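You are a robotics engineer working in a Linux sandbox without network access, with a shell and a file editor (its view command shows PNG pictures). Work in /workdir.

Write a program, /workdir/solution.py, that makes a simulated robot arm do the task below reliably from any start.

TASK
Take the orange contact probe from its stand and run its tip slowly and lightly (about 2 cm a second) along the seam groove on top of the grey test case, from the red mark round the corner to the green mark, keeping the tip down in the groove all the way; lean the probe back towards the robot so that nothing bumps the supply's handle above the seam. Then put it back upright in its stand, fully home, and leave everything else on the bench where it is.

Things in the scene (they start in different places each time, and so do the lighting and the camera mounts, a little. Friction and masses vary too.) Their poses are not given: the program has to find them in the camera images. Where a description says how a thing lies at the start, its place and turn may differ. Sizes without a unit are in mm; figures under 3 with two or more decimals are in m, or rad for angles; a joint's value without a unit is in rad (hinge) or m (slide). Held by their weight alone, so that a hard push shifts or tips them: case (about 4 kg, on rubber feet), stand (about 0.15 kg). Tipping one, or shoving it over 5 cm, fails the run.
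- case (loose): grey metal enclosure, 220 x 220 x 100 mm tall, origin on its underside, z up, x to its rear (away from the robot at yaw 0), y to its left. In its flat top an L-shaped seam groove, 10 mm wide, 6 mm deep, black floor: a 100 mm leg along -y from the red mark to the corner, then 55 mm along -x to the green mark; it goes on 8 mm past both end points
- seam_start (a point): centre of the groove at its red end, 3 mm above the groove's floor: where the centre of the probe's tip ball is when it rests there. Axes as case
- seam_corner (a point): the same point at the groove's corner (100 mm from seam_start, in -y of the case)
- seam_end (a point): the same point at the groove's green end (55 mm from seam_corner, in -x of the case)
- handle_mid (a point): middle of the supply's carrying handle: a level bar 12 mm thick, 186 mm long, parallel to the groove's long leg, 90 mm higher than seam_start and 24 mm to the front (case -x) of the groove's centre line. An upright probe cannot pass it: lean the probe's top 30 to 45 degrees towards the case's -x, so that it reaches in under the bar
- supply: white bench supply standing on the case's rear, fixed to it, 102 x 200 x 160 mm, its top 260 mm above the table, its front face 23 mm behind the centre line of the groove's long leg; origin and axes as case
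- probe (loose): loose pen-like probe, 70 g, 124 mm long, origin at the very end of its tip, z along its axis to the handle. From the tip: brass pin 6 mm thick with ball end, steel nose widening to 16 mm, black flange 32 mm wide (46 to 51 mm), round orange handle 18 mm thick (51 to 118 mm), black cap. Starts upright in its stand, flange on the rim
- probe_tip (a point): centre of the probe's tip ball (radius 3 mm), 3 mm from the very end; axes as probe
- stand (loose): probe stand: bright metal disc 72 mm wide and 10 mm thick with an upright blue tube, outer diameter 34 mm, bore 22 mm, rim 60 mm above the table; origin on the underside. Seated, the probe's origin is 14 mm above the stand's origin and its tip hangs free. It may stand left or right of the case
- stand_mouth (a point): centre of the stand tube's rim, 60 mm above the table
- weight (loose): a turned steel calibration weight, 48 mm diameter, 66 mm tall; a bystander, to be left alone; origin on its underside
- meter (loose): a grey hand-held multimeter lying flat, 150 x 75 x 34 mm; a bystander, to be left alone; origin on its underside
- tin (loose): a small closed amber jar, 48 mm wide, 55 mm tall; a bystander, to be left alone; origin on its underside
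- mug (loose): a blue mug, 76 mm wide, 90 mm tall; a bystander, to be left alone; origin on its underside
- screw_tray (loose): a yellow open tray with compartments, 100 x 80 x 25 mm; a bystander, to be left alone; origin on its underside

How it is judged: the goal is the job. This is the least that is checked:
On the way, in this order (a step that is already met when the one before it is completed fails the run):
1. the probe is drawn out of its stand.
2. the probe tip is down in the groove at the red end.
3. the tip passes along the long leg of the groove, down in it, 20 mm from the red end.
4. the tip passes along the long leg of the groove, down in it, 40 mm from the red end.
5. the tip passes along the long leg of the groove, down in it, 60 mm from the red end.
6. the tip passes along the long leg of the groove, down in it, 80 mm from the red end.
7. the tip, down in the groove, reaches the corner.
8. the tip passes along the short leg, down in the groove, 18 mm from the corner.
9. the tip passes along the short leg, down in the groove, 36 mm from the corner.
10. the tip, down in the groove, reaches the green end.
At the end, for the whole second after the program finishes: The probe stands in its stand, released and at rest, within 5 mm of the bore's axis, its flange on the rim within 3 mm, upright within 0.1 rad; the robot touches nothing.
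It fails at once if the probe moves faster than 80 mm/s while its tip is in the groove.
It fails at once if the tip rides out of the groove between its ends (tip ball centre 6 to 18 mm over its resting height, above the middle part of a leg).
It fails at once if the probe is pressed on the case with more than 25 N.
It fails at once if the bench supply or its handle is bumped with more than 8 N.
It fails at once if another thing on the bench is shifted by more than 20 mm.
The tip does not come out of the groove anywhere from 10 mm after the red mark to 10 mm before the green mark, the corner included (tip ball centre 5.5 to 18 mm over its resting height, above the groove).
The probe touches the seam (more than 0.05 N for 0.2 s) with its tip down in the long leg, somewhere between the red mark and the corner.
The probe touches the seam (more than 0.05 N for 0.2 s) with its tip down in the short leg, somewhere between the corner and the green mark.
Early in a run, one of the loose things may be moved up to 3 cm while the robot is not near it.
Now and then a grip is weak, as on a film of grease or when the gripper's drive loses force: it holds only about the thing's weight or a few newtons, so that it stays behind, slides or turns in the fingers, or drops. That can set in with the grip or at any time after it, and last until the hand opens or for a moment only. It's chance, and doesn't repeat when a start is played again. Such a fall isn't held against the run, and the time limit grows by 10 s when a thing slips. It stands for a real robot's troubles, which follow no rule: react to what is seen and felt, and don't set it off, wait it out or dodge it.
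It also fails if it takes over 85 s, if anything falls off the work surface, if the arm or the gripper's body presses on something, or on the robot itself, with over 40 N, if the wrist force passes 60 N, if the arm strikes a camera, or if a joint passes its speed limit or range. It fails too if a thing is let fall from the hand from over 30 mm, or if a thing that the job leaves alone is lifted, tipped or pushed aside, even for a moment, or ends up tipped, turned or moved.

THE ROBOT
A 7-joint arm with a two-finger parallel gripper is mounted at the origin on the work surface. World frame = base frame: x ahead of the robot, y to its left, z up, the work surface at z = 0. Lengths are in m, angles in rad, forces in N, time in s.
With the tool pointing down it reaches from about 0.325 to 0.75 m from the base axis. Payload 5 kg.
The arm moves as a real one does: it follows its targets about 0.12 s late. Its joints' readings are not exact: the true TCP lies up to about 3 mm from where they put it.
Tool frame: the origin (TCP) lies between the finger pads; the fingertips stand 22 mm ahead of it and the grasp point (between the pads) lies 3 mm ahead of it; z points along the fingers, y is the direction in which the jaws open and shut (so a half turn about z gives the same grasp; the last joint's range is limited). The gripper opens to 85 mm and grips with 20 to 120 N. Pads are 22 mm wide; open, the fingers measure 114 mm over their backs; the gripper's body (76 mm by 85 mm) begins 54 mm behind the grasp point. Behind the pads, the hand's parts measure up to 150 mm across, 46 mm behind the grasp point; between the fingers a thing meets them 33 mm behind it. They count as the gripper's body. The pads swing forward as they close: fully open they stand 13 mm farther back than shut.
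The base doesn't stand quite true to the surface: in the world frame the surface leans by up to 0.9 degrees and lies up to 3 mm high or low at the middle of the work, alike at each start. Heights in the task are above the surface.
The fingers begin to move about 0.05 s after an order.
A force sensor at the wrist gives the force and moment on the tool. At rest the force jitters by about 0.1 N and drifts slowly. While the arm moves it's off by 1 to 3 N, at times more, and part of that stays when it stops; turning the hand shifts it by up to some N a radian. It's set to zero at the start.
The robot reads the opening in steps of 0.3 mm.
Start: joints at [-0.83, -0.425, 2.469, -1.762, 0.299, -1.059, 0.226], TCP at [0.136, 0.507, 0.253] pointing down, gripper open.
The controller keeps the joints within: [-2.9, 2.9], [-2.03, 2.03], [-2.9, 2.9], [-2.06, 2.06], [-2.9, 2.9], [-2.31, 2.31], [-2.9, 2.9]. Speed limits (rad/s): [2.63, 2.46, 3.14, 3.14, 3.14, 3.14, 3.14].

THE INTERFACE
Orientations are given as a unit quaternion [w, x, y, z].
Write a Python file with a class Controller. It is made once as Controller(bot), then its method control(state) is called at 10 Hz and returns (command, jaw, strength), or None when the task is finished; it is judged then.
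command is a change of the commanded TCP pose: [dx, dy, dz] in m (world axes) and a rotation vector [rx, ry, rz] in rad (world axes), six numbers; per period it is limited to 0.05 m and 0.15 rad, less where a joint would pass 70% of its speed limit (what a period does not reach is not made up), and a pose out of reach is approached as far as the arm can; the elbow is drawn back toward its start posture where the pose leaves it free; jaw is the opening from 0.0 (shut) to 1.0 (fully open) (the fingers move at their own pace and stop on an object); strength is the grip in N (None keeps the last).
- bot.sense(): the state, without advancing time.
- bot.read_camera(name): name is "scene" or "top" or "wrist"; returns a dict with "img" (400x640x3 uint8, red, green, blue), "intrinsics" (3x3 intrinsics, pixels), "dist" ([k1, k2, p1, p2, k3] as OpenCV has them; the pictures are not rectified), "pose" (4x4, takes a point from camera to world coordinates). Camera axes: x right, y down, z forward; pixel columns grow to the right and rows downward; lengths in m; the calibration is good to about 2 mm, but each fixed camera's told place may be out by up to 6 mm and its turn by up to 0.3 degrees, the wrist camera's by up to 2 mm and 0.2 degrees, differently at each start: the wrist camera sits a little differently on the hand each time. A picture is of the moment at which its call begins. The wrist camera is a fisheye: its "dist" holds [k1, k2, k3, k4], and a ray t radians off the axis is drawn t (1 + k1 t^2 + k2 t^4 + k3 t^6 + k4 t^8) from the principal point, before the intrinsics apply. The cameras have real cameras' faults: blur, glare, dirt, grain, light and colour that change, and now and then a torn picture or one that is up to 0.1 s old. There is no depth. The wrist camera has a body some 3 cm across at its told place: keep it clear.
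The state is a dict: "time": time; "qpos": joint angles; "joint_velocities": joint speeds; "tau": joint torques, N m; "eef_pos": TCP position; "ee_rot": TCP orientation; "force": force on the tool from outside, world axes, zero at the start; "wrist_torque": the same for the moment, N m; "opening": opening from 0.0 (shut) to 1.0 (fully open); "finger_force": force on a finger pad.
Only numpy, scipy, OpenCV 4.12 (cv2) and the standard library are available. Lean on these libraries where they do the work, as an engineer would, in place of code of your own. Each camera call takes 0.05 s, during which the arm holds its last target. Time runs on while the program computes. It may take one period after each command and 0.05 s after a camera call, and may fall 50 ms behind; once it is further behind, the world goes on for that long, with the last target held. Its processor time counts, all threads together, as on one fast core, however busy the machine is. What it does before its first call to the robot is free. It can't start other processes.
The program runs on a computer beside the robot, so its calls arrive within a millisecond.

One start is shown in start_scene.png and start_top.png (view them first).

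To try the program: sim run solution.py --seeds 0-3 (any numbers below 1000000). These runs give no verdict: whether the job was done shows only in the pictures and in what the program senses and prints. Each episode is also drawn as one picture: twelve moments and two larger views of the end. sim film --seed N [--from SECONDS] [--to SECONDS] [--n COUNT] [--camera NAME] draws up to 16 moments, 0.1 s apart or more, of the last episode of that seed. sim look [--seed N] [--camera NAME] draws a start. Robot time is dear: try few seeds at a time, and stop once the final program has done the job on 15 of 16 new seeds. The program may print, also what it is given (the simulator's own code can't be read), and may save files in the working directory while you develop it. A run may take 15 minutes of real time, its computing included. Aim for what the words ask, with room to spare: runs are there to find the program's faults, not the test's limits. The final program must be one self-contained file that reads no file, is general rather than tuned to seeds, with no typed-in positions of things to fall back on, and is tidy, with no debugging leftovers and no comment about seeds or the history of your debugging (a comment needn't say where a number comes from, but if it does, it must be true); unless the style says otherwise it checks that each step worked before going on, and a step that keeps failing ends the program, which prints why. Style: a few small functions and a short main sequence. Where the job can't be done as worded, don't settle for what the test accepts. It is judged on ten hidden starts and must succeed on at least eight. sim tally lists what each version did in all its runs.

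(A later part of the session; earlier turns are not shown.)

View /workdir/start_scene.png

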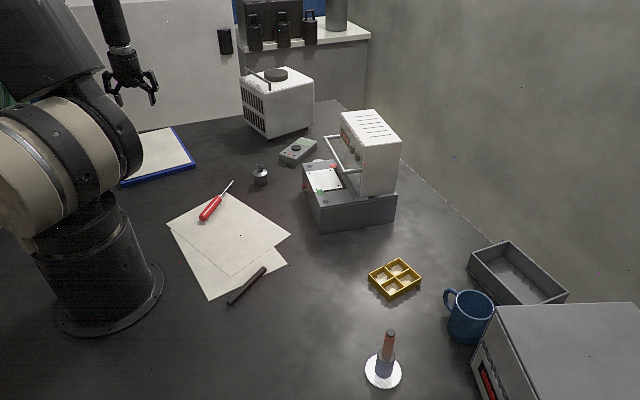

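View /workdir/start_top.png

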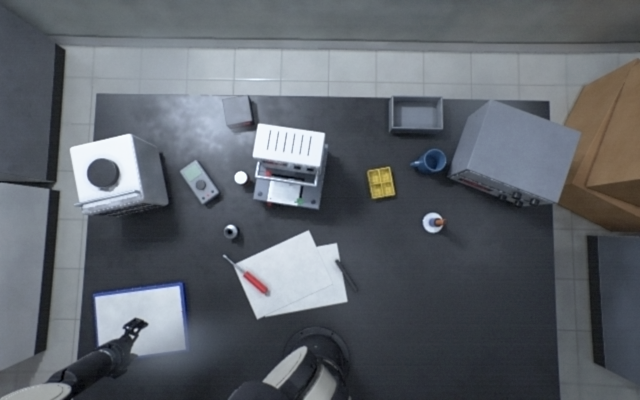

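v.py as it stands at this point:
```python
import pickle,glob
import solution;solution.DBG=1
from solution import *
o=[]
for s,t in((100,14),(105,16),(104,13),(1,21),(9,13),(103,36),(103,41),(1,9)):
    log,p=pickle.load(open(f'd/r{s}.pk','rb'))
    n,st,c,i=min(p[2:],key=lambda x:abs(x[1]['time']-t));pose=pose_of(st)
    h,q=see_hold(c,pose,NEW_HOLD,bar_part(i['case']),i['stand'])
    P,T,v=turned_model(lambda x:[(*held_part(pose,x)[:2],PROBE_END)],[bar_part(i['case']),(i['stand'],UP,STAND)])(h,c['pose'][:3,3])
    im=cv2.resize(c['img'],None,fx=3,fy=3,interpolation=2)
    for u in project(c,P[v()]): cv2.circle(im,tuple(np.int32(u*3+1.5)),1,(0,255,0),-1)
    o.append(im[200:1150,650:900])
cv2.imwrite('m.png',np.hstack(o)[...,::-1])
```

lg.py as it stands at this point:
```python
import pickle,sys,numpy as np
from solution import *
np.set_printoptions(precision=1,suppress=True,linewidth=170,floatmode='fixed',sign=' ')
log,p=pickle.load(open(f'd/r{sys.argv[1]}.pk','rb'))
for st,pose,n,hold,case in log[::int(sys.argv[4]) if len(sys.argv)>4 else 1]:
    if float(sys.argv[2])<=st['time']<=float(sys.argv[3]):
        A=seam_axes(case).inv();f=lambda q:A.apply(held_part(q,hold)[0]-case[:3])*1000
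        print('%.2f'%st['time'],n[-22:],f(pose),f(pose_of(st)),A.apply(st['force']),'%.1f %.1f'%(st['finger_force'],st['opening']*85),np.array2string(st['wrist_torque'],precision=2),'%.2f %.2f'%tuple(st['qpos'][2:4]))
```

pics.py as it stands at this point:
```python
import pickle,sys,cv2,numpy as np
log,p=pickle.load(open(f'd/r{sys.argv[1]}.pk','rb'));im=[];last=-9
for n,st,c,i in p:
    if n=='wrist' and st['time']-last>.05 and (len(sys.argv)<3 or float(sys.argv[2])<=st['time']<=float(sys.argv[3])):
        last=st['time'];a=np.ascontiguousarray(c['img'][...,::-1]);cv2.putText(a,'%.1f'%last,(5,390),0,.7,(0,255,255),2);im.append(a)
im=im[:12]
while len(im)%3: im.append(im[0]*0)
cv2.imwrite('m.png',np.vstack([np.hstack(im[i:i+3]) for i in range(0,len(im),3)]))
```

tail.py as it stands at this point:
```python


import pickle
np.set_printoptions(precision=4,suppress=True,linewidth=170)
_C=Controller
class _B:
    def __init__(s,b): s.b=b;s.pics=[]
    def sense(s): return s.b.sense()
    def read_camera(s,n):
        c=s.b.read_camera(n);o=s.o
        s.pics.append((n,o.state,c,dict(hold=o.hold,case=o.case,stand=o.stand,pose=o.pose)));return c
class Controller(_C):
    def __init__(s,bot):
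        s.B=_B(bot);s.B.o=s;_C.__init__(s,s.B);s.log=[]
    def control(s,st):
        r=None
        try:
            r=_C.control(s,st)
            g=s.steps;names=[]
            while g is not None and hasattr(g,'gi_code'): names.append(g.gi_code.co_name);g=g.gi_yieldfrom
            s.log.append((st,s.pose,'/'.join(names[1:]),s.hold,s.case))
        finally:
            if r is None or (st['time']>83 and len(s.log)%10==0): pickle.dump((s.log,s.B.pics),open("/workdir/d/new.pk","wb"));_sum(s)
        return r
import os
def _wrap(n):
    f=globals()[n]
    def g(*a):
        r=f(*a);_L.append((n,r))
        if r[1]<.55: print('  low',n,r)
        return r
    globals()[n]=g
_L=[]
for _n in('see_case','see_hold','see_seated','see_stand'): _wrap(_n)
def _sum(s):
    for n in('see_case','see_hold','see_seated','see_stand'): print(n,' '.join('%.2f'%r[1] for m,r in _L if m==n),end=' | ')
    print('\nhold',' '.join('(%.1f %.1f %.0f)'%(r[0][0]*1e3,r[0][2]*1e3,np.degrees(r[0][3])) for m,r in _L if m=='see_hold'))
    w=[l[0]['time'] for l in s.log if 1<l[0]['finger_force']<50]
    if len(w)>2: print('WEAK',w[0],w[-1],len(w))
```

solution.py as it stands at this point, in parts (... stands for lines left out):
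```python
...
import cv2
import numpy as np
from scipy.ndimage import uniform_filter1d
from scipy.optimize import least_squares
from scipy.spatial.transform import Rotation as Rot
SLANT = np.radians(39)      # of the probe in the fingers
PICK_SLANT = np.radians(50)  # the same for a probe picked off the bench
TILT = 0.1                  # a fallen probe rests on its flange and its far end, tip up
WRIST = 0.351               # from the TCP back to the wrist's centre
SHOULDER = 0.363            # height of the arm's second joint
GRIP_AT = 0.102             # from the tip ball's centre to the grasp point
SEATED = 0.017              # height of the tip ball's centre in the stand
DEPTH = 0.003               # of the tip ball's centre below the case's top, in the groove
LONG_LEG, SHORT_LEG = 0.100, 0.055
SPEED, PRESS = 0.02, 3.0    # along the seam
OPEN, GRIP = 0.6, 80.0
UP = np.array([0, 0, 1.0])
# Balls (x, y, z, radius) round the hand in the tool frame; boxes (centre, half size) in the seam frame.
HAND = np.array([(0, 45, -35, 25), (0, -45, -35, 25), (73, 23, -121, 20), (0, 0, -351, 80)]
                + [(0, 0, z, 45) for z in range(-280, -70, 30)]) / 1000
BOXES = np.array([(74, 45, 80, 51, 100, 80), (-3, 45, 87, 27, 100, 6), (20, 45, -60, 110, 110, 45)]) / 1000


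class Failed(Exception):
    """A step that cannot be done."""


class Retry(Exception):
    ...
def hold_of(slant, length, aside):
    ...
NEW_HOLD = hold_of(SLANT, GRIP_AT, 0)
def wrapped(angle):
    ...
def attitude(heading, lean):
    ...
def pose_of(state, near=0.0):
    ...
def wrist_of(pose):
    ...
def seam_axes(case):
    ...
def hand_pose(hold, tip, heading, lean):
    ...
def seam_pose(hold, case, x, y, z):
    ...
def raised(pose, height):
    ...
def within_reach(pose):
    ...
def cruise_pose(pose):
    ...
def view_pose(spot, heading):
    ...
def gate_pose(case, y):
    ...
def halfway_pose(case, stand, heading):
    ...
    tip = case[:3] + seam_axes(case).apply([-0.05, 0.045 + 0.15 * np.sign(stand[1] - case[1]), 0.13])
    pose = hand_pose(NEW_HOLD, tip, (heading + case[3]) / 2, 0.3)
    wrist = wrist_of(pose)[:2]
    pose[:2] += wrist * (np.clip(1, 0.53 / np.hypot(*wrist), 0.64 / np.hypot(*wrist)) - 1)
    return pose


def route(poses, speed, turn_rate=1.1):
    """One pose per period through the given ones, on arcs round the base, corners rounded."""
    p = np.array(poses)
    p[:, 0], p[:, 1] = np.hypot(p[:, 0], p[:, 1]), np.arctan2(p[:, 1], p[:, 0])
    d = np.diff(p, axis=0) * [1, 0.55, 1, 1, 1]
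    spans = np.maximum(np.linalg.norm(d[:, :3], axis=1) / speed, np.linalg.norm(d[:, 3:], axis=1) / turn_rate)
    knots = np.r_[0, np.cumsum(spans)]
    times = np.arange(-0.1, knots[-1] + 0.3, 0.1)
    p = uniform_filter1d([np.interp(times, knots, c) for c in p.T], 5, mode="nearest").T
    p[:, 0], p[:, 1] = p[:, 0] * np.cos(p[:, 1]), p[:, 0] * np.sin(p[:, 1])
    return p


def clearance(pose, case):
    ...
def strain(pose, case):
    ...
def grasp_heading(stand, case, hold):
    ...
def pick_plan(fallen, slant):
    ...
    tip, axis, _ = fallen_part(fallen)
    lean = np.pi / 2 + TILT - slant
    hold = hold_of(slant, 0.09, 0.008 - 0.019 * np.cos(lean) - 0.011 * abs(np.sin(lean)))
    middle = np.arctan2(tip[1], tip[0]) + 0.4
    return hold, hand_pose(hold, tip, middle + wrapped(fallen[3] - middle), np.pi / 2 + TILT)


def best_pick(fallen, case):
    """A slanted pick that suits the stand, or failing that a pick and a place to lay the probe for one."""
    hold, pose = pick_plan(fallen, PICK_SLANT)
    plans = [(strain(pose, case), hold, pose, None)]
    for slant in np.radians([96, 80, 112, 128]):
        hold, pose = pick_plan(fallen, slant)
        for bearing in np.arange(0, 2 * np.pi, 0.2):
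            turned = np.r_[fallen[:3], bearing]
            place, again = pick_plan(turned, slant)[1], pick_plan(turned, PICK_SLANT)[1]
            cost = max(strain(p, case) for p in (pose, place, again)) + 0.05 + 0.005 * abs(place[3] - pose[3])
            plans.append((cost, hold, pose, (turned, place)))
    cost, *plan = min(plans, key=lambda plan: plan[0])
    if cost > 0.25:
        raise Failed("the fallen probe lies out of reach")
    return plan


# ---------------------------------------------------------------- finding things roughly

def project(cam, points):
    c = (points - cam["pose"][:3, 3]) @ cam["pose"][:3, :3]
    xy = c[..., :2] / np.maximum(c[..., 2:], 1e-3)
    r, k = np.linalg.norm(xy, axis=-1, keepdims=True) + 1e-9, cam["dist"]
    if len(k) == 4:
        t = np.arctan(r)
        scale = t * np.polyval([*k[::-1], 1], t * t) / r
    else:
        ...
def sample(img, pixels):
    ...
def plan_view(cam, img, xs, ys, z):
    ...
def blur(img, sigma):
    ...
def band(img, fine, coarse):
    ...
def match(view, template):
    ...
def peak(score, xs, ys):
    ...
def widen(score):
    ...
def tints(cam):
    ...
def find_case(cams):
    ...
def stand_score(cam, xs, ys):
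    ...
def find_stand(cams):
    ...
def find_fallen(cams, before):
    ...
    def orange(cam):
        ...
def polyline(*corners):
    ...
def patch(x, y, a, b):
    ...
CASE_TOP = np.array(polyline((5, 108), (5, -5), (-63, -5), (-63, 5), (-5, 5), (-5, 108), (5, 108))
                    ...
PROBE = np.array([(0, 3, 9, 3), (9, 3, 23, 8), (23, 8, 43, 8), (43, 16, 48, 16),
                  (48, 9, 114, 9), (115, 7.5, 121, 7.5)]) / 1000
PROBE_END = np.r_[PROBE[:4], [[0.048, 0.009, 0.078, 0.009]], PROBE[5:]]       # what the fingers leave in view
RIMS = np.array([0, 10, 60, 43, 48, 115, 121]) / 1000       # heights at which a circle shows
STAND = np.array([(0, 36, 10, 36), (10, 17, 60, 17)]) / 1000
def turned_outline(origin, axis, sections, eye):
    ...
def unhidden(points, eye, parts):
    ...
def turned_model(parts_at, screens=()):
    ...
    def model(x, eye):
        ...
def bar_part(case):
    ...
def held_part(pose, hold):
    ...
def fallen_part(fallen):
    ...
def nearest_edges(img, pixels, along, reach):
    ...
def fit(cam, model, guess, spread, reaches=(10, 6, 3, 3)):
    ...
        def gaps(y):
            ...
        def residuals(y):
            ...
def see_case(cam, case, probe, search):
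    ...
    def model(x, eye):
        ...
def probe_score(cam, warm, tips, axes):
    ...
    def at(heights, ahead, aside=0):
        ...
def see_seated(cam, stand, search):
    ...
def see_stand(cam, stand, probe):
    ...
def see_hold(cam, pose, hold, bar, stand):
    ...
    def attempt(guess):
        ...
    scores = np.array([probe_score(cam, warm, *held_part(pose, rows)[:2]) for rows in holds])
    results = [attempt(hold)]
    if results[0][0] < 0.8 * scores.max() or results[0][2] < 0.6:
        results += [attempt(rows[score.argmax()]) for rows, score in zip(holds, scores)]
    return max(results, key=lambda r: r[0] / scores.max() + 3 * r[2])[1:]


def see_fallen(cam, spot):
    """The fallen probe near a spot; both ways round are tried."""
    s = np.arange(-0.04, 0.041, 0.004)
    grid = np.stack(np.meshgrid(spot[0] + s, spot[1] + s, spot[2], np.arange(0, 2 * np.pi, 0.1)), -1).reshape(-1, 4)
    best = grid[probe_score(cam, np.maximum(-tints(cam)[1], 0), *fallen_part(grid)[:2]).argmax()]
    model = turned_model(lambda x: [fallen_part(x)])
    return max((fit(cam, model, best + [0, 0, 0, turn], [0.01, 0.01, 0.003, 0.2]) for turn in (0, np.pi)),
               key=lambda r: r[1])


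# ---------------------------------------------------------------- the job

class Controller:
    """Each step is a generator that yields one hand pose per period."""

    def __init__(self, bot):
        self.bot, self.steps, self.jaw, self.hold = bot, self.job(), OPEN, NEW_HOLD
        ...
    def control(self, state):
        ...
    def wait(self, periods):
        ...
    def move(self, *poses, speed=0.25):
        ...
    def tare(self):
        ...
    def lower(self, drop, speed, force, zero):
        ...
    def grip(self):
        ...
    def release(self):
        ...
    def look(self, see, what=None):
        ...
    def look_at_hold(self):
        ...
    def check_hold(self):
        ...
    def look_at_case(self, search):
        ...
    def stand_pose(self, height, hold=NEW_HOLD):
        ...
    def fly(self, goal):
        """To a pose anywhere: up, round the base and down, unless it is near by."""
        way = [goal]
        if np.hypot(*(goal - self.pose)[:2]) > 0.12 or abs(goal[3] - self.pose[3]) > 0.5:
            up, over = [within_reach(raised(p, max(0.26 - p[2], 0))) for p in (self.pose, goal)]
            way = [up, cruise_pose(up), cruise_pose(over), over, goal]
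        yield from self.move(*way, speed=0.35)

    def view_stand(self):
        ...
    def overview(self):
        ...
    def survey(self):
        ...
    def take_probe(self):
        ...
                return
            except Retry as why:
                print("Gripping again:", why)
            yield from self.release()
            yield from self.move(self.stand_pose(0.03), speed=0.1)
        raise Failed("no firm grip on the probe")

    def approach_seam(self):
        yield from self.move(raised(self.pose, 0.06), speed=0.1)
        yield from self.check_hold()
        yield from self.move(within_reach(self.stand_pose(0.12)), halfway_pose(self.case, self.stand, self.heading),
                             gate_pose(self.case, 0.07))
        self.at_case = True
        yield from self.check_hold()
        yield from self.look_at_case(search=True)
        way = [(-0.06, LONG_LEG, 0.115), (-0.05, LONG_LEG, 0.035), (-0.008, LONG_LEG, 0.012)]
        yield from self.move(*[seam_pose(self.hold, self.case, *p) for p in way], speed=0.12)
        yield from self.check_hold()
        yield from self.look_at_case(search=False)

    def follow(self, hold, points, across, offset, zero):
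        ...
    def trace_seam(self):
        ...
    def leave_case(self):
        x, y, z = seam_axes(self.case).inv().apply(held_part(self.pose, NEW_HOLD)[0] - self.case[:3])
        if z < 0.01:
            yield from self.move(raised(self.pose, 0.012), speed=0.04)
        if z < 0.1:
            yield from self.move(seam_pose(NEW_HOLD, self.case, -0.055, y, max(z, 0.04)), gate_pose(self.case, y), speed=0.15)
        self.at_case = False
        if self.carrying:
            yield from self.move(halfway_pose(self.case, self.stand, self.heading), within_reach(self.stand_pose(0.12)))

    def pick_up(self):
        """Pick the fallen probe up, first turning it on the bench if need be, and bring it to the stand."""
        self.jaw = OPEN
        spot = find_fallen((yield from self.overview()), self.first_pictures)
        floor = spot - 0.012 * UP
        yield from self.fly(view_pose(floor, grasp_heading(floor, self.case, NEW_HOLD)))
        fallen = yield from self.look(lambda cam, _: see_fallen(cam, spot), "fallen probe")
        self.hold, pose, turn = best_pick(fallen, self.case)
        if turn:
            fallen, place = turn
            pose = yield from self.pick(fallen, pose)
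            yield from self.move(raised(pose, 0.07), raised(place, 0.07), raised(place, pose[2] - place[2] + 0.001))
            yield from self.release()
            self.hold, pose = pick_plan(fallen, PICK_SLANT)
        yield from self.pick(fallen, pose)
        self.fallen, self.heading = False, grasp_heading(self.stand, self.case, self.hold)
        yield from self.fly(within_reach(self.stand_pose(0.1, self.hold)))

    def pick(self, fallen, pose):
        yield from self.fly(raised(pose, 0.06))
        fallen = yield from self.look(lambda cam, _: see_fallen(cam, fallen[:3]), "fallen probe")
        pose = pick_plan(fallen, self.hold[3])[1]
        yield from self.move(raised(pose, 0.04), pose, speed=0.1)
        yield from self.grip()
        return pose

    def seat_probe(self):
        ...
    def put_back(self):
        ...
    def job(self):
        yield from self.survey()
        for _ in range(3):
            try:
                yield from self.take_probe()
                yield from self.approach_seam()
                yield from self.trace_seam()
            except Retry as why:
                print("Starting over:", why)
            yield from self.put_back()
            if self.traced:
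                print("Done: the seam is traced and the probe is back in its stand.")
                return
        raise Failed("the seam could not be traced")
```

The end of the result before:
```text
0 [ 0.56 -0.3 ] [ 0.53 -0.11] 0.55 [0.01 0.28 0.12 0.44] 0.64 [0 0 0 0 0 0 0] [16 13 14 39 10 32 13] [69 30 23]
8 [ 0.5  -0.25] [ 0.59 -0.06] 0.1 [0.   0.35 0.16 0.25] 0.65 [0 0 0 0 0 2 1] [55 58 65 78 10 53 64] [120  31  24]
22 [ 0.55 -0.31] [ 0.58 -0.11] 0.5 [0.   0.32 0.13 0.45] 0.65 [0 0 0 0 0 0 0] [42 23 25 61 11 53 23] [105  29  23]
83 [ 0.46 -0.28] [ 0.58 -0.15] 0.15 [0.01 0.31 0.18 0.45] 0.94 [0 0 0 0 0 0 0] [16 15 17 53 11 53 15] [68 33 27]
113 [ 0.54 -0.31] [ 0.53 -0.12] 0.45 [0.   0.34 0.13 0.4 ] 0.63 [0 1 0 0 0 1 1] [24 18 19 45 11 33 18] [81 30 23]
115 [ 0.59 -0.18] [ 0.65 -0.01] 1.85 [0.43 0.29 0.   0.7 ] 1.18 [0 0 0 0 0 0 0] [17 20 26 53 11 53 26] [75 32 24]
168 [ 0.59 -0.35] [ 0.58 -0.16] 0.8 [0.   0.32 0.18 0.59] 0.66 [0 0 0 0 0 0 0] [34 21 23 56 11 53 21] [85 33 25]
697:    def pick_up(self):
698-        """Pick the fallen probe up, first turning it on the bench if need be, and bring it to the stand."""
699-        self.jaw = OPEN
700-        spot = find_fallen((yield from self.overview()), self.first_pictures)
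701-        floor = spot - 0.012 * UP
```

```bash
cd /workdir; python3 - <<'E'
exec(open('ed.py').read())
between("        if turn:\n","        yield from self.pick(fallen, pose)\n        self.fallen",'''        if turn:
            pose = yield from self.pick(fallen, pose)
            fallen, place = turn
            yield from self.move(raised(pose, 0.07), raised(place, 0.07), raised(place, 0.02))
            yield from self.lower(0.025, 0.01, 2, (yield from self.tare()))
            yield from self.release()
            yield from self.move(raised(place, 0.08))
            self.hold, pose = pick_plan(fallen, PICK_SLANT)
''')
save()
E
wc -l solution.py; grep -n "^def \|^class \|    def " solution.py | awk '{print $2,$3}' | cut -d'(' -f1 | sort | uniq -d
cat >> tail.py <<'E'
def _inject(delay):
    c=Controller.control;st={}
    def control(s,state):
        r=c(s,state)
        if r is not None and s.log[-1][2].startswith('approach_seam'): st.setdefault('t',state['time']+delay)
        if r is not None and st.get('t',999)<state['time']<st.get('t',999)+.35: r=(r[0],.3,r[2])
        return r
    Controller.control=control
_wrap('see_fallen')
E
sed -i 's/for n in(.see_case.,/for n in("see_fallen","see_case",/; s/ or (st\[.time.\]>83 and len(s.log)%10==0)/ or (st["time"]>84 and len(s.log)%60==0)/' tail.py
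cat > gd.sh <<'E'
(cat solution.py tail.py; echo "_inject($2)") > dev.py
rm -f d/new.pk; sim run dev.py --seeds $1 | grep -v '^1 run'; mv d/new.pk d/x$1.pk; cp d/x$1.pk d/r999.pk
python3 - <<'F'
import pickle
log,p=pickle.load(open('d/r999.pk','rb'));l=''
for st,_,n,h,_ in log:
    n='/'.join(n.split('/')[:3]).replace('/wait','')
    if n!=l: print('%.1f'%st['time'],n,end='; ');l=n
F
E
bash gd.sh 100 2.2
```

```text
775 solution.py
def model
seed 100: stopped at 18.81 s: the arm or the gripper's body pressed on something with over 40 N (gripper body on case_c2) (18.81 s, 0.59 s of it while the program computed)
  peaks (forces smoothed over 0.04 s; joint_speed as a share of its limit): {'wrist_N': 48.27, 'joint_speed': 0.43}
  printed:
    Starting over: the probe left the fingers
seed 100 drawn, picture: /workdir/pics/film_47_100.png
mv: cannot stat 'd/new.pk': No such file or directory
cp: cannot stat 'd/x100.pk': No such file or directory
Traceback (most recent call last):
  File "<stdin>", line 2, in <module>
FileNotFoundError: [Errno 2] No such file or directory: 'd/r999.pk'
```

View /workdir/pics/film_47_100.png

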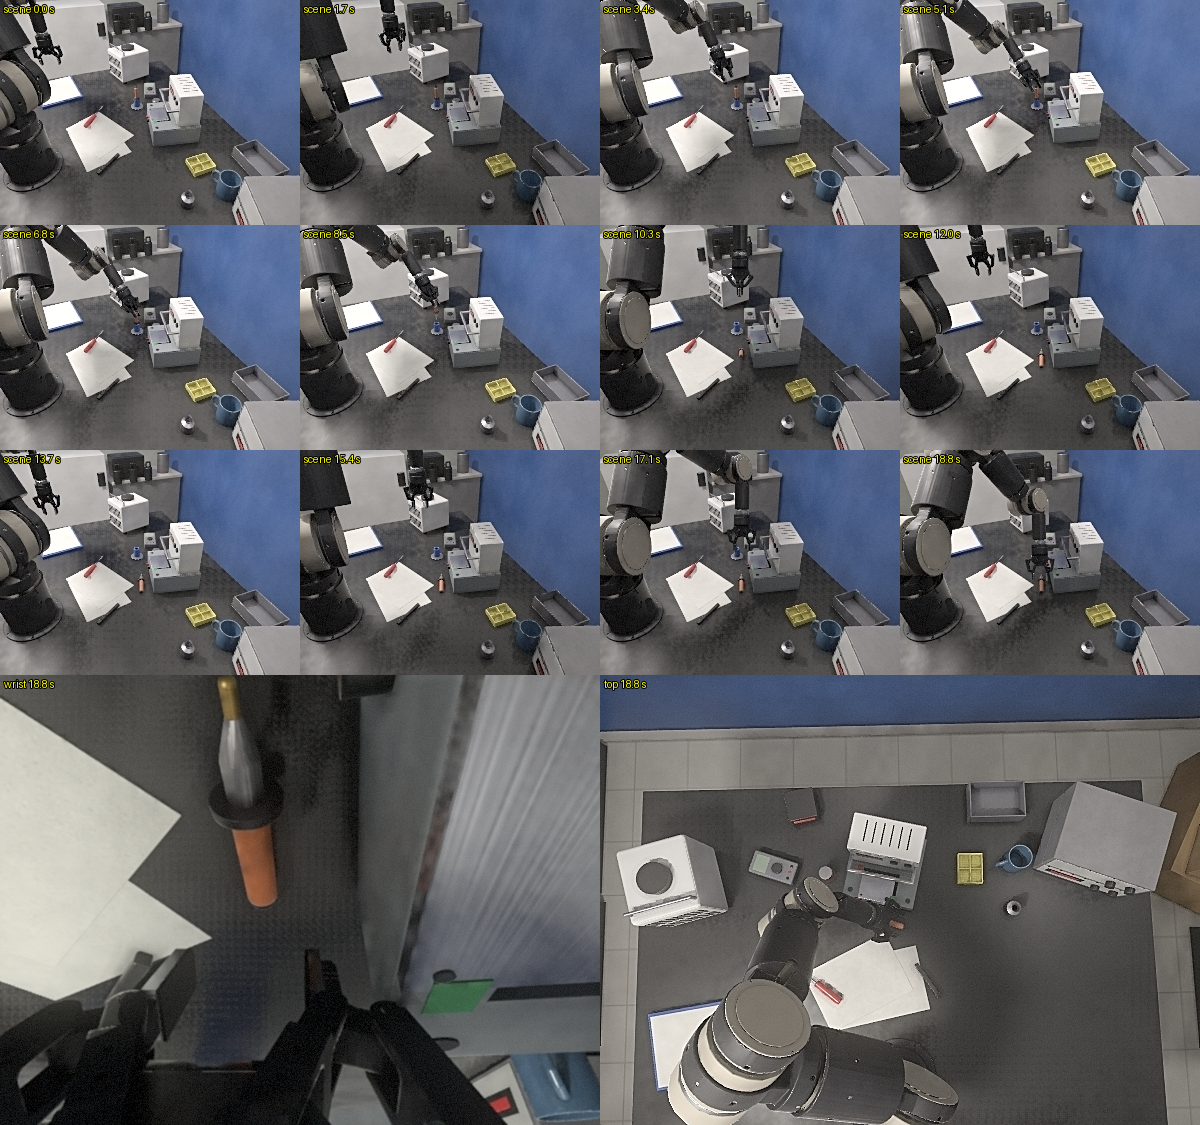

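```bash
cd /workdir; python3 - <<'E'
exec(open('ed.py').read())
rep("(20, 45, -60, 110, 110, 45)","(20, 45, -50, 110, 110, 50)")
between("def best_pick","# ---------------------------------------------------------------- finding",'''def best_pick(fallen, case):
    """A slanted pick that suits the stand, or failing that a pick and a place to lay the probe for one."""
    def cost(pose):
        room = min(clearance(raised(pose, height), case) for height in (0, 0.06, 0.12, 0.18))
        return strain(pose, case) if room > 0.015 else np.inf
    hold, pose = pick_plan(fallen, PICK_SLANT)
    plans = [(cost(pose), hold, pose, None)]
    turns = [np.r_[fallen[:3], bearing] for bearing in np.arange(0, 2 * np.pi, 0.25)]
    turns = sorted(turns, key=lambda turned: cost(pick_plan(turned, PICK_SLANT)[1]))[:8]
    for slant in np.radians([96, 80, 112, 128]):
        hold, pose = pick_plan(fallen, slant)
        for turned in turns:
            place = pick_plan(turned, slant)[1]
            worst = max(map(cost, (pose, place, pick_plan(turned, PICK_SLANT)[1])))
            plans.append((worst + 0.06 + 0.005 * abs(place[3] - pose[3]), hold, pose, (turned, place)))
    worst, *plan = min(plans, key=lambda plan: plan[0])
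    if worst > 0.35:
        raise Failed("the fallen probe lies where the hand cannot safely get at it")
    return plan


''')
rep('''        spot = find_fallen((yield from self.overview()), self.first_pictures)
''','''        cams = yield from self.overview()
        self.case, spot = find_case(cams), find_fallen(cams, self.first_pictures)
''')
save()
E
sed -i 's/ or (st\["time"\]>84 and len(s.log)%60==0)/ or len(s.log)%40==0/; s/;_sum(s)$/;r is None and _sum(s)/' tail.py; grep -n "pickle.dump" tail.py
python3 - <<'E'
from solution import *
cs=np.array([.62,-.03,.1,0,0,0])
for y in(.35,.2,0,-.2,-.35):
  o=[]
  for x in(.35,.4,.45,.5,.55,.6):
    n=d=0
    for b in np.arange(0,6.28,.8):
        try: p=best_pick(np.array([x,y,.012,b]),cs);n+=1;d+=p[2] is None
        except Failed: pass
    o.append(f'{d}/{n}')
  print(y,o)
E
```

```text
23:            if r is None or len(s.log)%40==0: pickle.dump((s.log,s.B.pics),open("/workdir/d/new.pk","wb"));r is None and _sum(s)
0.35 ['3/8', '2/8', '1/7', '2/7', '1/7', '0/7']
0.2 ['2/2', '2/7', '1/7', '0/6', '1/3', '2/2']
0 ['1/1', '2/3', '0/0', '0/0', '0/0', '0/0']
-0.2 ['2/2', '1/5', '0/7', '1/1', '1/1', '1/7']
-0.35 ['1/1', '1/6', '0/6', '0/7', '1/7', '0/7']
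```

```bash
cd /workdir; bash gd.sh 11 2.2; echo; bash gd.sh 105 2.2
```

```text
seed 11: ran (31.1 s, 1.95 s of it while the program computed)
  peaks (forces smoothed over 0.04 s; joint_speed as a share of its limit): {'wrist_N': 8.1, 'joint_speed': 0.67}
  printed:
    Gripping again: the probe has shifted in the fingers
    Starting over: the probe left the fingers
      low see_fallen (array([0.4372, 0.2198, 0.0111, 7.0514]), np.float64(0.30701754385964913))
      low see_fallen (array([0.4376, 0.2199, 0.0116, 7.0548]), np.float64(0.3157894736842105))
      low see_fallen (array([0.4379, 0.2201, 0.0121, 7.0591]), np.float64(0.34210526315789475))
      low see_fallen (array([0.4378, 0.2201, 0.0121, 7.0611]), np.float64(0.2631578947368421))
    Stopped: cannot make out the fallen probe
    see_fallen 0.81 0.31 0.32 0.34 0.26 | see_case  | see_hold 0.63 0.71 0.80 | see_seated 0.61 0.58 0.59 | see_stand  | 
    hold (68.0 77.0 44) (65.2 81.5 40) (64.4 81.3 39)
seed 11 drawn, picture: /workdir/pics/film_48_11.png
0.0 survey/view_stand/fly; 5.3 take_probe/move; 7.9 take_probe/grip; 8.6 take_probe/move; 9.6 take_probe/release; 10.4 take_probe/move; 12.3 take_probe/grip; 13.1 take_probe/move; 14.1 approach_seam/move; 16.8 put_back/pick_up/overview; 19.9 put_back/pick_up/fly; 24.9 put_back/pick_up/pick; 29.8 ; 
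seed 105: ran (23.5 s, 0.75 s of it while the program computed)
  peaks (forces smoothed over 0.04 s; joint_speed as a share of its limit): {'wrist_N': 13.31, 'joint_speed': 0.48}
  printed:
    Starting over: the probe left the fingers
    Stopped: the fallen probe lies where the hand cannot safely get at it
    see_fallen 0.77 | see_case  | see_hold 0.69 0.72 | see_seated 0.59 0.60 | see_stand  | 
    hold (65.2 81.7 40) (64.9 81.7 40)
seed 105 drawn, picture: /workdir/pics/film_49_105.png
0.0 survey/view_stand/fly; 6.3 take_probe/move; 9.0 take_probe/grip; 9.7 take_probe/move; 10.8 approach_seam/move; 13.6 put_back/pick_up/overview; 17.4 put_back/pick_up/fly; 21.9 ;
```

```bash
cd /workdir; cat > v.py <<'E'
import pickle
from solution import *
o=[]
for s,ks in((11,(-5,-1)),(105,(-1,))):
    log,p=pickle.load(open(f'd/x{s}.pk','rb'))
    top=[x for x in p if x[0]!='wrist'];spot=find_fallen([top[2][2],top[3][2]],[top[0][2],top[1][2]])
    for k in ks:
        n,st,c,i=p[k];f,q=see_fallen(c,spot);print(spot,f,q,pose_of(st),i['case'],i['stand'],st['qpos'])
        P,T,v=turned_model(lambda x:[fallen_part(x)])(f,c['pose'][:3,3]);im=c['img'].copy()
        for u in project(c,P[v()]): cv2.circle(im,tuple(np.int32(u)),0,(0,255,0),-1)
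        o.append(im)
o.append(top[2][2]['img'])
cv2.imwrite('m.png',np.vstack([np.hstack(o[:2]),np.hstack(o[2:])])[...,::-1])
E
python3 v.py
```

View /workdir/m.png

```text
[0.446 0.244 0.012] [0.44139171 0.23200149 0.01202266 0.90292126] 0.8059701492537313 [ 0.50749381  0.25058955  0.19149745  0.10059474 -0.47026497] [ 0.56835383 -0.13280874  0.1        -0.25        0.          0.        ] [0.44588254 0.45427386 0.00321204] [-2.21260167 -1.01317312  2.70767896 -0.92802325  0.59051539 -1.69038676
  0.44819382]
[0.446 0.244 0.012] [0.43826038 0.22070161 0.01061478 7.05130024] 0.2982456140350877 [ 0.43604498  0.22527693  0.08776458  0.9030161  -0.56276086] [ 0.56835383 -0.13280874  0.1        -0.25        0.          0.        ] [0.44588254 0.45427386 0.00321204] [-1.92724794 -1.05361778  2.74917355 -1.32379082  0.34765351 -1.40716234
 -0.15510555]
[ 0.398 -0.18   0.012] [ 0.39018364 -0.19057495  0.01025635  6.24548208] 0.7651515151515151 [ 0.45336883 -0.14955279  0.19340104  0.49941426 -0.46365394] [6.94000000e-01 1.25000000e-01 1.00000000e-01 5.55111512e-16
 0.00000000e+00 0.00000000e+00] [ 4.42176580e-01 -3.27884361e-01  1.65252072e-04] [-2.43687445 -0.78844335  2.51908151 -1.6153318   0.27735265 -1.31536
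 -0.49658444]
```

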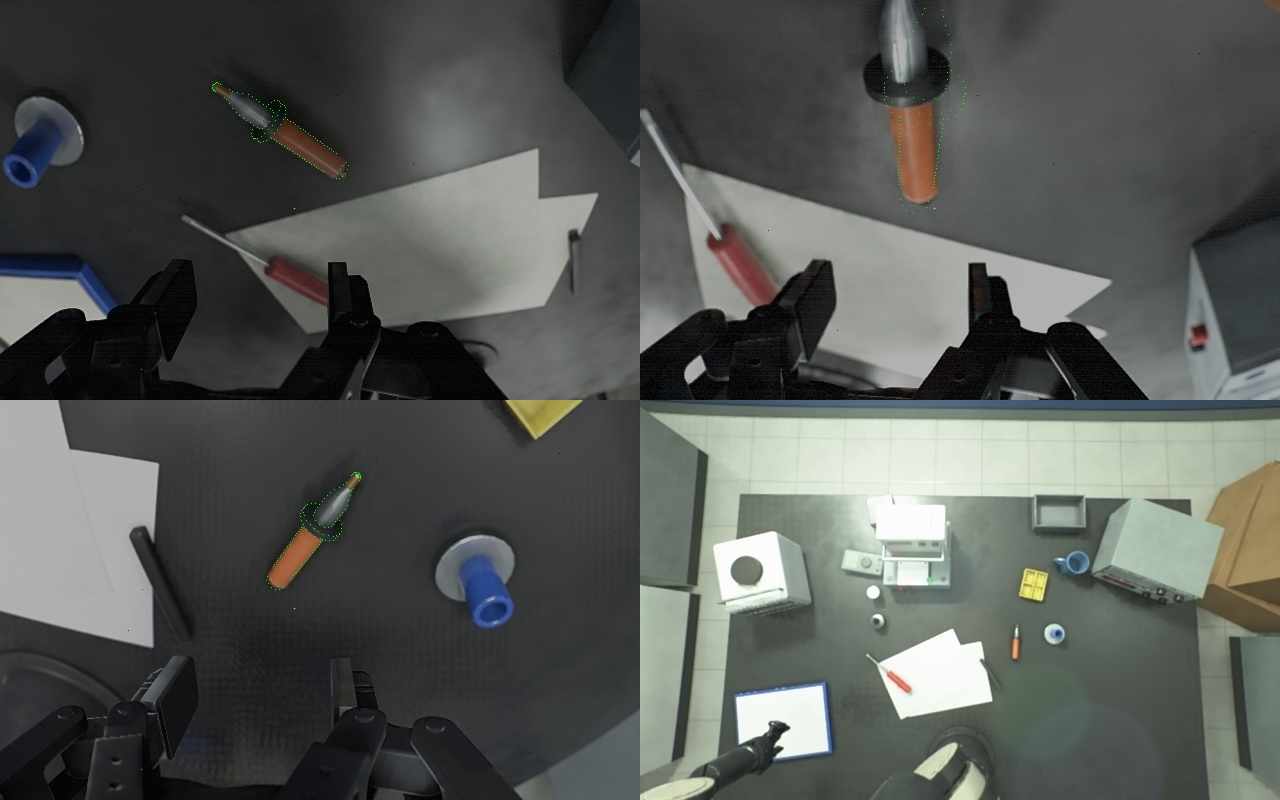

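```bash
cd /workdir; python3 - <<'E'
exec(open('ed.py').read())
between("def see_fallen","# ---------------------------------------------------------------- the job",'''def see_fallen(cam, spot, bearings):
    """The fallen probe near a spot, its tip at about one of the bearings."""
    s, warm = np.arange(-0.04, 0.041, 0.003), np.maximum(-tints(cam)[1], 0)
    model, results = turned_model(lambda x: [fallen_part(x)]), []
    for bearing in bearings:
        grid = np.meshgrid(spot[0] + s, spot[1] + s, spot[2], bearing + np.arange(-0.8, 0.81, 0.1))
        grid = np.stack(grid, -1).reshape(-1, 4)
        guess = grid[probe_score(cam, warm, *fallen_part(grid)[:2]).argmax()]
        results.append(fit(cam, model, guess, [0.01, 0.01, 0.003, 0.2]))
    return max(results, key=lambda r: r[1])


''')
rep("see_fallen(cam, spot)","see_fallen(cam, spot, np.arange(4) * np.pi / 2)")
rep("see_fallen(cam, fallen[:3])","see_fallen(cam, fallen[:3], fallen[3:])")
rep("worst > 0.35","worst > 0.45")
rep('''            way = [up, cruise_pose(up), cruise_pose(over), over, goal]
''','''            high = min(up[1], over[1]) < self.case[1] + 0.25 or abs(up[4] - over[4]) > 0.8
            way = [up, cruise_pose(up), cruise_pose(over), over, goal] if high else [up, over, goal]
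''')
rep("turn_rate=1.1","turn_rate=1.25")
between("        if z < 0.1:\n","    def pick_up",'''        way = [seam_pose(NEW_HOLD, self.case, -0.055, y, max(z, 0.04)), gate_pose(self.case, y)]
        if self.carrying:
            way += [halfway_pose(self.case, self.stand, self.heading), within_reach(self.stand_pose(0.12))]
        yield from self.move(*way, speed=0.2)
        self.at_case = False

''')
save()
E
bash gd.sh 11 2.2; echo; bash gd.sh 105 2.2
```

```text
seed 11: ran (81.03 s, 1.53 s of it while the program computed)
  peaks (forces smoothed over 0.04 s; joint_speed as a share of its limit): {'wrist_N': 40.35, 'joint_speed': 0.64}
  printed:
    Starting over: the probe left the fingers
    Done: the seam is traced and the probe is back in its stand.
    see_fallen 0.73 0.82 0.75 | see_case 0.92 0.62 | see_hold 0.71 0.73 0.77 0.79 0.64 0.73 0.80 0.82 0.70 0.81 0.82 0.73 | see_seated 0.66 0.60 0.67 0.60 0.70 | see_stand 0.62 0.77 | 
    hold (65.2 81.1 40) (64.4 80.9 39) (59.1 72.4 50) (59.0 72.9 50) (64.6 81.1 39) (64.1 81.0 39) (64.0 81.3 39) (63.6 81.8 39) (64.9 81.5 40) (65.7 80.1 40) (64.2 80.8 39) (64.1 81.1 39)
    WEAK 18.025 28.65 4
seed 11 drawn, picture: /workdir/pics/film_50_11.png
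0.0 survey/view_stand/fly; 2.8 take_probe/move; 5.5 take_probe/grip; 6.2 take_probe/move; 7.2 approach_seam/move; 9.9 put_back/pick_up/overview; 12.2 put_back/pick_up/fly; 14.7 put_back/pick_up/pick; 18.4 put_back/pick_up/move; 20.7 put_back/pick_up/tare; 21.0 put_back/pick_up/lower; 22.9 put_back/pick_up/release; 23.5 put_back/pick_up/move; 24.6 put_back/pick_up/pick; 28.6 put_back/pick_up/fly; 33.4 put_back/seat_probe/move; 35.6 put_back/seat_probe/tare; 35.9 put_back/seat_probe/lower; 39.0 put_back/seat_probe/release; 39.6 put_back/seat_probe/move; 40.9 put_back/view_stand/fly; 42.0 take_probe/move; 44.5 take_probe/grip; 45.2 take_probe/move; 46.2 approach_seam/move; 52.9 trace_seam/move; 54.1 trace_seam/tare; 54.4 trace_seam/lower; 56.4 trace_seam/follow; 65.7 trace_seam; 65.9 put_back/leave_case/move; 71.3 put_back/seat_probe/move; 73.6 put_back/seat_probe/tare; 73.9 put_back/seat_probe/lower; 76.8 put_back/seat_probe/release; 77.4 put_back/seat_probe/move; 78.7 put_back/view_stand/fly; 79.6 ; 
seed 105: ran (26.97 s, 1.22 s of it while the program computed)
  peaks (forces smoothed over 0.04 s; joint_speed as a share of its limit): {'wrist_N': 11.33, 'joint_speed': 0.5}
  printed:
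    Starting over: the probe left the fingers
      low see_fallen (array([ 0.3873, -0.1887,  0.0118, -0.1058]), np.float64(0.35714285714285715))
      low see_fallen (array([ 0.3871, -0.1887,  0.0114, -0.1058]), np.float64(0.35714285714285715))
      low see_fallen (array([ 0.3865, -0.1881,  0.0101, -0.1038]), np.float64(0.33035714285714285))
      low see_fallen (array([ 0.3861, -0.1881,  0.01  , -0.1081]), np.float64(0.3482142857142857))
    Stopped: cannot make out the fallen probe
    see_fallen 0.75 0.36 0.36 0.33 0.35 | see_case  | see_hold 0.72 0.73 | see_seated 0.62 0.60 | see_stand  | 
    hold (64.9 82.1 40) (64.6 82.2 40)
seed 105 drawn, picture: /workdir/pics/film_51_105.png
0.0 survey/view_stand/fly; 6.3 take_probe/move; 9.0 take_probe/grip; 9.7 take_probe/move; 10.7 approach_seam/move; 13.5 put_back/pick_up/overview; 17.2 put_back/pick_up/fly; 21.6 put_back/pick_up/pick; 25.7 ;
```

```bash
cd /workdir; cp d/x11.pk d/r999.pk; python3 lg.py 999 17.5 19 | cut -c1-150; python3 lg.py 999 27.7 29| cut -c1-150; python3 lg.py 999 38.4 39.4| cut -c1-150; python3 pics.py 999 14 43; cp m.png m2.png;  cp d/x105.pk d/r999.pk; python3 pics.py 999 21 25.8; rm d/r999.pk; python3 -c "
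import cv2,numpy as np;cv2.imwrite('m.png',np.vstack([cv2.imread('m2.png'),cv2.imread('m.png')[:400]]))"
```

View /workdir/m.png

```text
17.52 pick_up/pick/move/wait [-179.7  379.5  -77.7] [-179.8  379.7  -76.7] [ 0.6  0.2  0.1] 0.0 50.9 [ 0.14 -0.33 -0.01] 2.77 -1.29
17.62 pick_up/pick/move/wait [-179.7  379.5  -77.7] [-179.7  380.0  -76.8] [ 0.3  0.3  0.2] 0.0 50.9 [ 0.13 -0.34 -0.01] 2.77 -1.29
17.73 pick_up/pick/grip/wait [-179.7  379.5  -77.7] [-179.7  380.0  -76.8] [ 0.4  0.2  0.1] 0.0 50.9 [ 0.12 -0.33 -0.01] 2.77 -1.29
17.82 pick_up/pick/grip/wait [-179.7  379.5  -77.7] [-179.7  380.0  -76.9] [ 0.1  0.3 -0.1] 0.0 45.0 [ 0.11 -0.36 -0.01] 2.77 -1.29
17.93 pick_up/pick/grip/wait [-179.7  379.5  -77.7] [-179.7  380.1  -76.9] [ 0.2  0.4  0.2] 0.0 30.2 [ 0.11 -0.34 -0.01] 2.77 -1.29
18.02 pick_up/pick/grip/wait [-179.7  379.5  -77.7] [-179.8  380.0  -77.0] [ 0.9  1.1  7.8] 43.8 15.7 [-0.01  0.23 -0.02] 2.77 -1.29
18.12 pick_up/pick/grip/wait [-179.7  379.5  -77.7] [-179.8  380.1  -76.9] [-0.2  0.9 11.0] 78.1 14.5 [-0.15  0.67 -0.07] 2.77 -1.29
18.23 pick_up/pick/grip/wait [-179.7  379.5  -77.7] [-179.8  380.1  -77.0] [  0.2   0.8  11.1] 78.1 14.5 [-0.14  0.68 -0.08] 2.77 -1.29
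18.32 pick_up/pick/grip/wait [-179.7  379.5  -77.7] [-179.8  380.1  -76.9] [  0.2   0.8  11.0] 78.1 14.5 [-0.13  0.66 -0.10] 2.77 -1.29
18.43 put_back/pick_up/move [-179.7  379.5  -72.7] [-179.8  380.1  -76.9] [  0.0   0.9  11.2] 78.1 14.5 [-0.15  0.67 -0.10] 2.77 -1.29
18.52 put_back/pick_up/move [-179.7  379.5  -62.7] [-179.8  380.1  -76.9] [ 1.4  0.2  3.8] 78.1 14.5 [-0.02 -0.16  0.04] 2.77 -1.29
18.62 put_back/pick_up/move [-179.5  379.2  -48.7] [-180.3  379.6  -74.4] [-0.5  0.3 -1.4] 78.1 14.2 [ 0.17 -0.44 -0.01] 2.77 -1.29
18.73 put_back/pick_up/move [-178.0  377.1  -34.8] [-180.1  378.1  -65.9] [-0.1 -0.2 -1.5] 78.1 14.2 [ 0.15 -0.43  0.00] 2.77 -1.30
18.82 put_back/pick_up/move [-175.4  373.3  -20.9] [-179.3  378.5  -51.4] [ 0.2  0.5 -0.6] 78.1 14.2 [ 0.17 -0.39 -0.00] 2.76 -1.30
18.93 put_back/pick_up/move [-172.1  367.4  -12.1] [-178.2  379.1  -35.1] [-0.3  0.4 -0.2] 78.1 14.2 [ 0.16 -0.38 -0.01] 2.75 -1.30
27.75 pick_up/pick/move/wait [-189.7  272.7  -78.1] [-190.0  274.0  -78.0] [-0.5  0.6 -0.0] 0.0 50.9 [ 0.43  0.25 -0.00] 2.38 -1.78
27.85 pick_up/pick/grip/wait [-189.7  272.7  -78.1] [-190.1  273.9  -77.8] [-0.4  0.5 -0.4] 0.0 50.9 [ 0.41  0.23 -0.01] 2.39 -1.78
27.95 pick_up/pick/grip/wait [-189.7  272.7  -78.1] [-190.1  273.7  -77.8] [-0.5  0.5 -0.4] 0.0 45.0 [ 0.43  0.24  0.01] 2.40 -1.79
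28.05 pick_up/pick/grip/wait [-189.7  272.7  -78.1] [-189.9  273.3  -77.8] [-0.6  0.5 -0.4] 0.0 30.2 [ 0.42  0.23  0.02] 2.41 -1.79
28.15 pick_up/pick/grip/wait [-189.7  272.7  -78.1] [-189.7  273.0  -77.8] [-1.1  0.6  4.8] 51.1 15.7 [-0.16 -0.02 -0.04] 2.42 -1.79
28.25 pick_up/pick/grip/wait [-189.7  272.7  -78.1] [-189.6  272.8  -77.6] [-0.6  0.6  2.4] 78.1 14.8 [ 0.10  0.10 -0.03] 2.43 -1.79
28.35 pick_up/pick/grip/wait [-189.7  272.7  -78.1] [-189.7  272.9  -77.7] [-0.5  0.3  2.9] 78.0 14.8 [ 0.05  0.04 -0.02] 2.43 -1.79
28.45 pick_up/pick/grip/wait [-189.7  272.7  -78.1] [-189.8  273.0  -77.9] [-0.3  0.4  0.5] 9.3 17.3 [ 0.31  0.19  0.00] 2.44 -1.80
28.55 _back/pick_up/fly/move [-189.7  272.7  -71.1] [-189.8  273.0  -77.9] [-0.6  0.5  0.2] 3.2 17.6 [ 0.38  0.20  0.01] 2.45 -1.80
28.65 _back/pick_up/fly/move [-189.7  272.7  -57.1] [-189.6  272.8  -77.2] [-0.9  0.7 -1.1] 3.1 17.6 [ 0.48  0.27 -0.01] 2.45 -1.80
28.75 _back/pick_up/fly/move [-189.7  272.7  -36.1] [-188.9  271.8  -71.6] [-0.5  0.5 -2.3] 117.6 13.3 [ 0.58  0.31  0.01] 2.45 -1.81
28.85 _back/pick_up/fly/move [-189.7  272.7   -8.1] [-188.5  270.3  -58.4] [-0.4 -0.2 -2.3] 117.0 13.3 [ 0.56  0.33 -0.00] 2.44 -1.82
28.95 _back/pick_up/fly/move [-189.7  272.7   26.9] [-188.5  270.9  -38.1] [ 0.9  0.9 -2.5] 117.0 13.3 [ 0.60  0.32  0.00] 2.42 -1.83
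38.47 _back/seat_probe/lower [-264.4  539.0  -78.0] [-264.5  539.0  -77.0] [ 0.0 -0.2 -0.7] 117.2 13.3 [-0.43 -0.50 -0.01] 2.84 -0.87
38.57 _back/seat_probe/lower [-264.4  539.0  -78.5] [-264.5  538.9  -77.7] [-0.1 -0.1 -0.7] 117.2 13.3 [-0.42 -0.51 -0.00] 2.84 -0.87
38.67 _back/seat_probe/lower [-264.4  539.0  -79.0] [-264.5  538.9  -78.2] [ 0.1 -0.2 -0.6] 117.2 13.3 [-0.41 -0.51  0.01] 2.84 -0.87
38.77 _back/seat_probe/lower [-264.4  539.0  -79.5] [-264.5  538.9  -78.6] [ 0.0 -0.0 -0.4] 117.2 13.3 [-0.43 -0.51  0.01] 2.84 -0.87
38.87 _back/seat_probe/lower [-264.4  539.0  -78.5] [-264.5  539.0  -78.9] [ 0.6 -1.5  6.1] 117.6 13.3 [ 0.02  0.20  0.16] 2.84 -0.87
38.97 eat_probe/release/wait [-264.4  539.0  -78.5] [-264.6  539.2  -79.0] [ 0.4 -1.8  8.9] 117.9 13.3 [ 0.25  0.57  0.24] 2.84 -0.87
39.07 eat_probe/release/wait [-264.4  539.0  -78.5] [-264.6  539.2  -79.0] [ 0.1 -0.0  0.6] 0.0 19.1 [-0.34 -0.40  0.00] 2.84 -0.87
39.17 eat_probe/release/wait [-264.4  539.0  -78.5] [-264.6  539.2  -79.0] [ 0.0  0.0  0.6] 0.0 33.9 [-0.35 -0.42 -0.01] 2.84 -0.87
39.27 eat_probe/release/wait [-264.4  539.0  -78.5] [-264.6  539.2  -79.0] [ 0.0 -0.1  0.5] 0.0 48.8 [-0.35 -0.40 -0.01] 2.84 -0.87
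39.37 eat_probe/release/wait [-264.4  539.0  -78.5] [-264.6  539.2  -78.8] [-0.1  0.1 -0.1] 0.0 50.9 [-0.35 -0.41 -0.00] 2.84 -0.87
```

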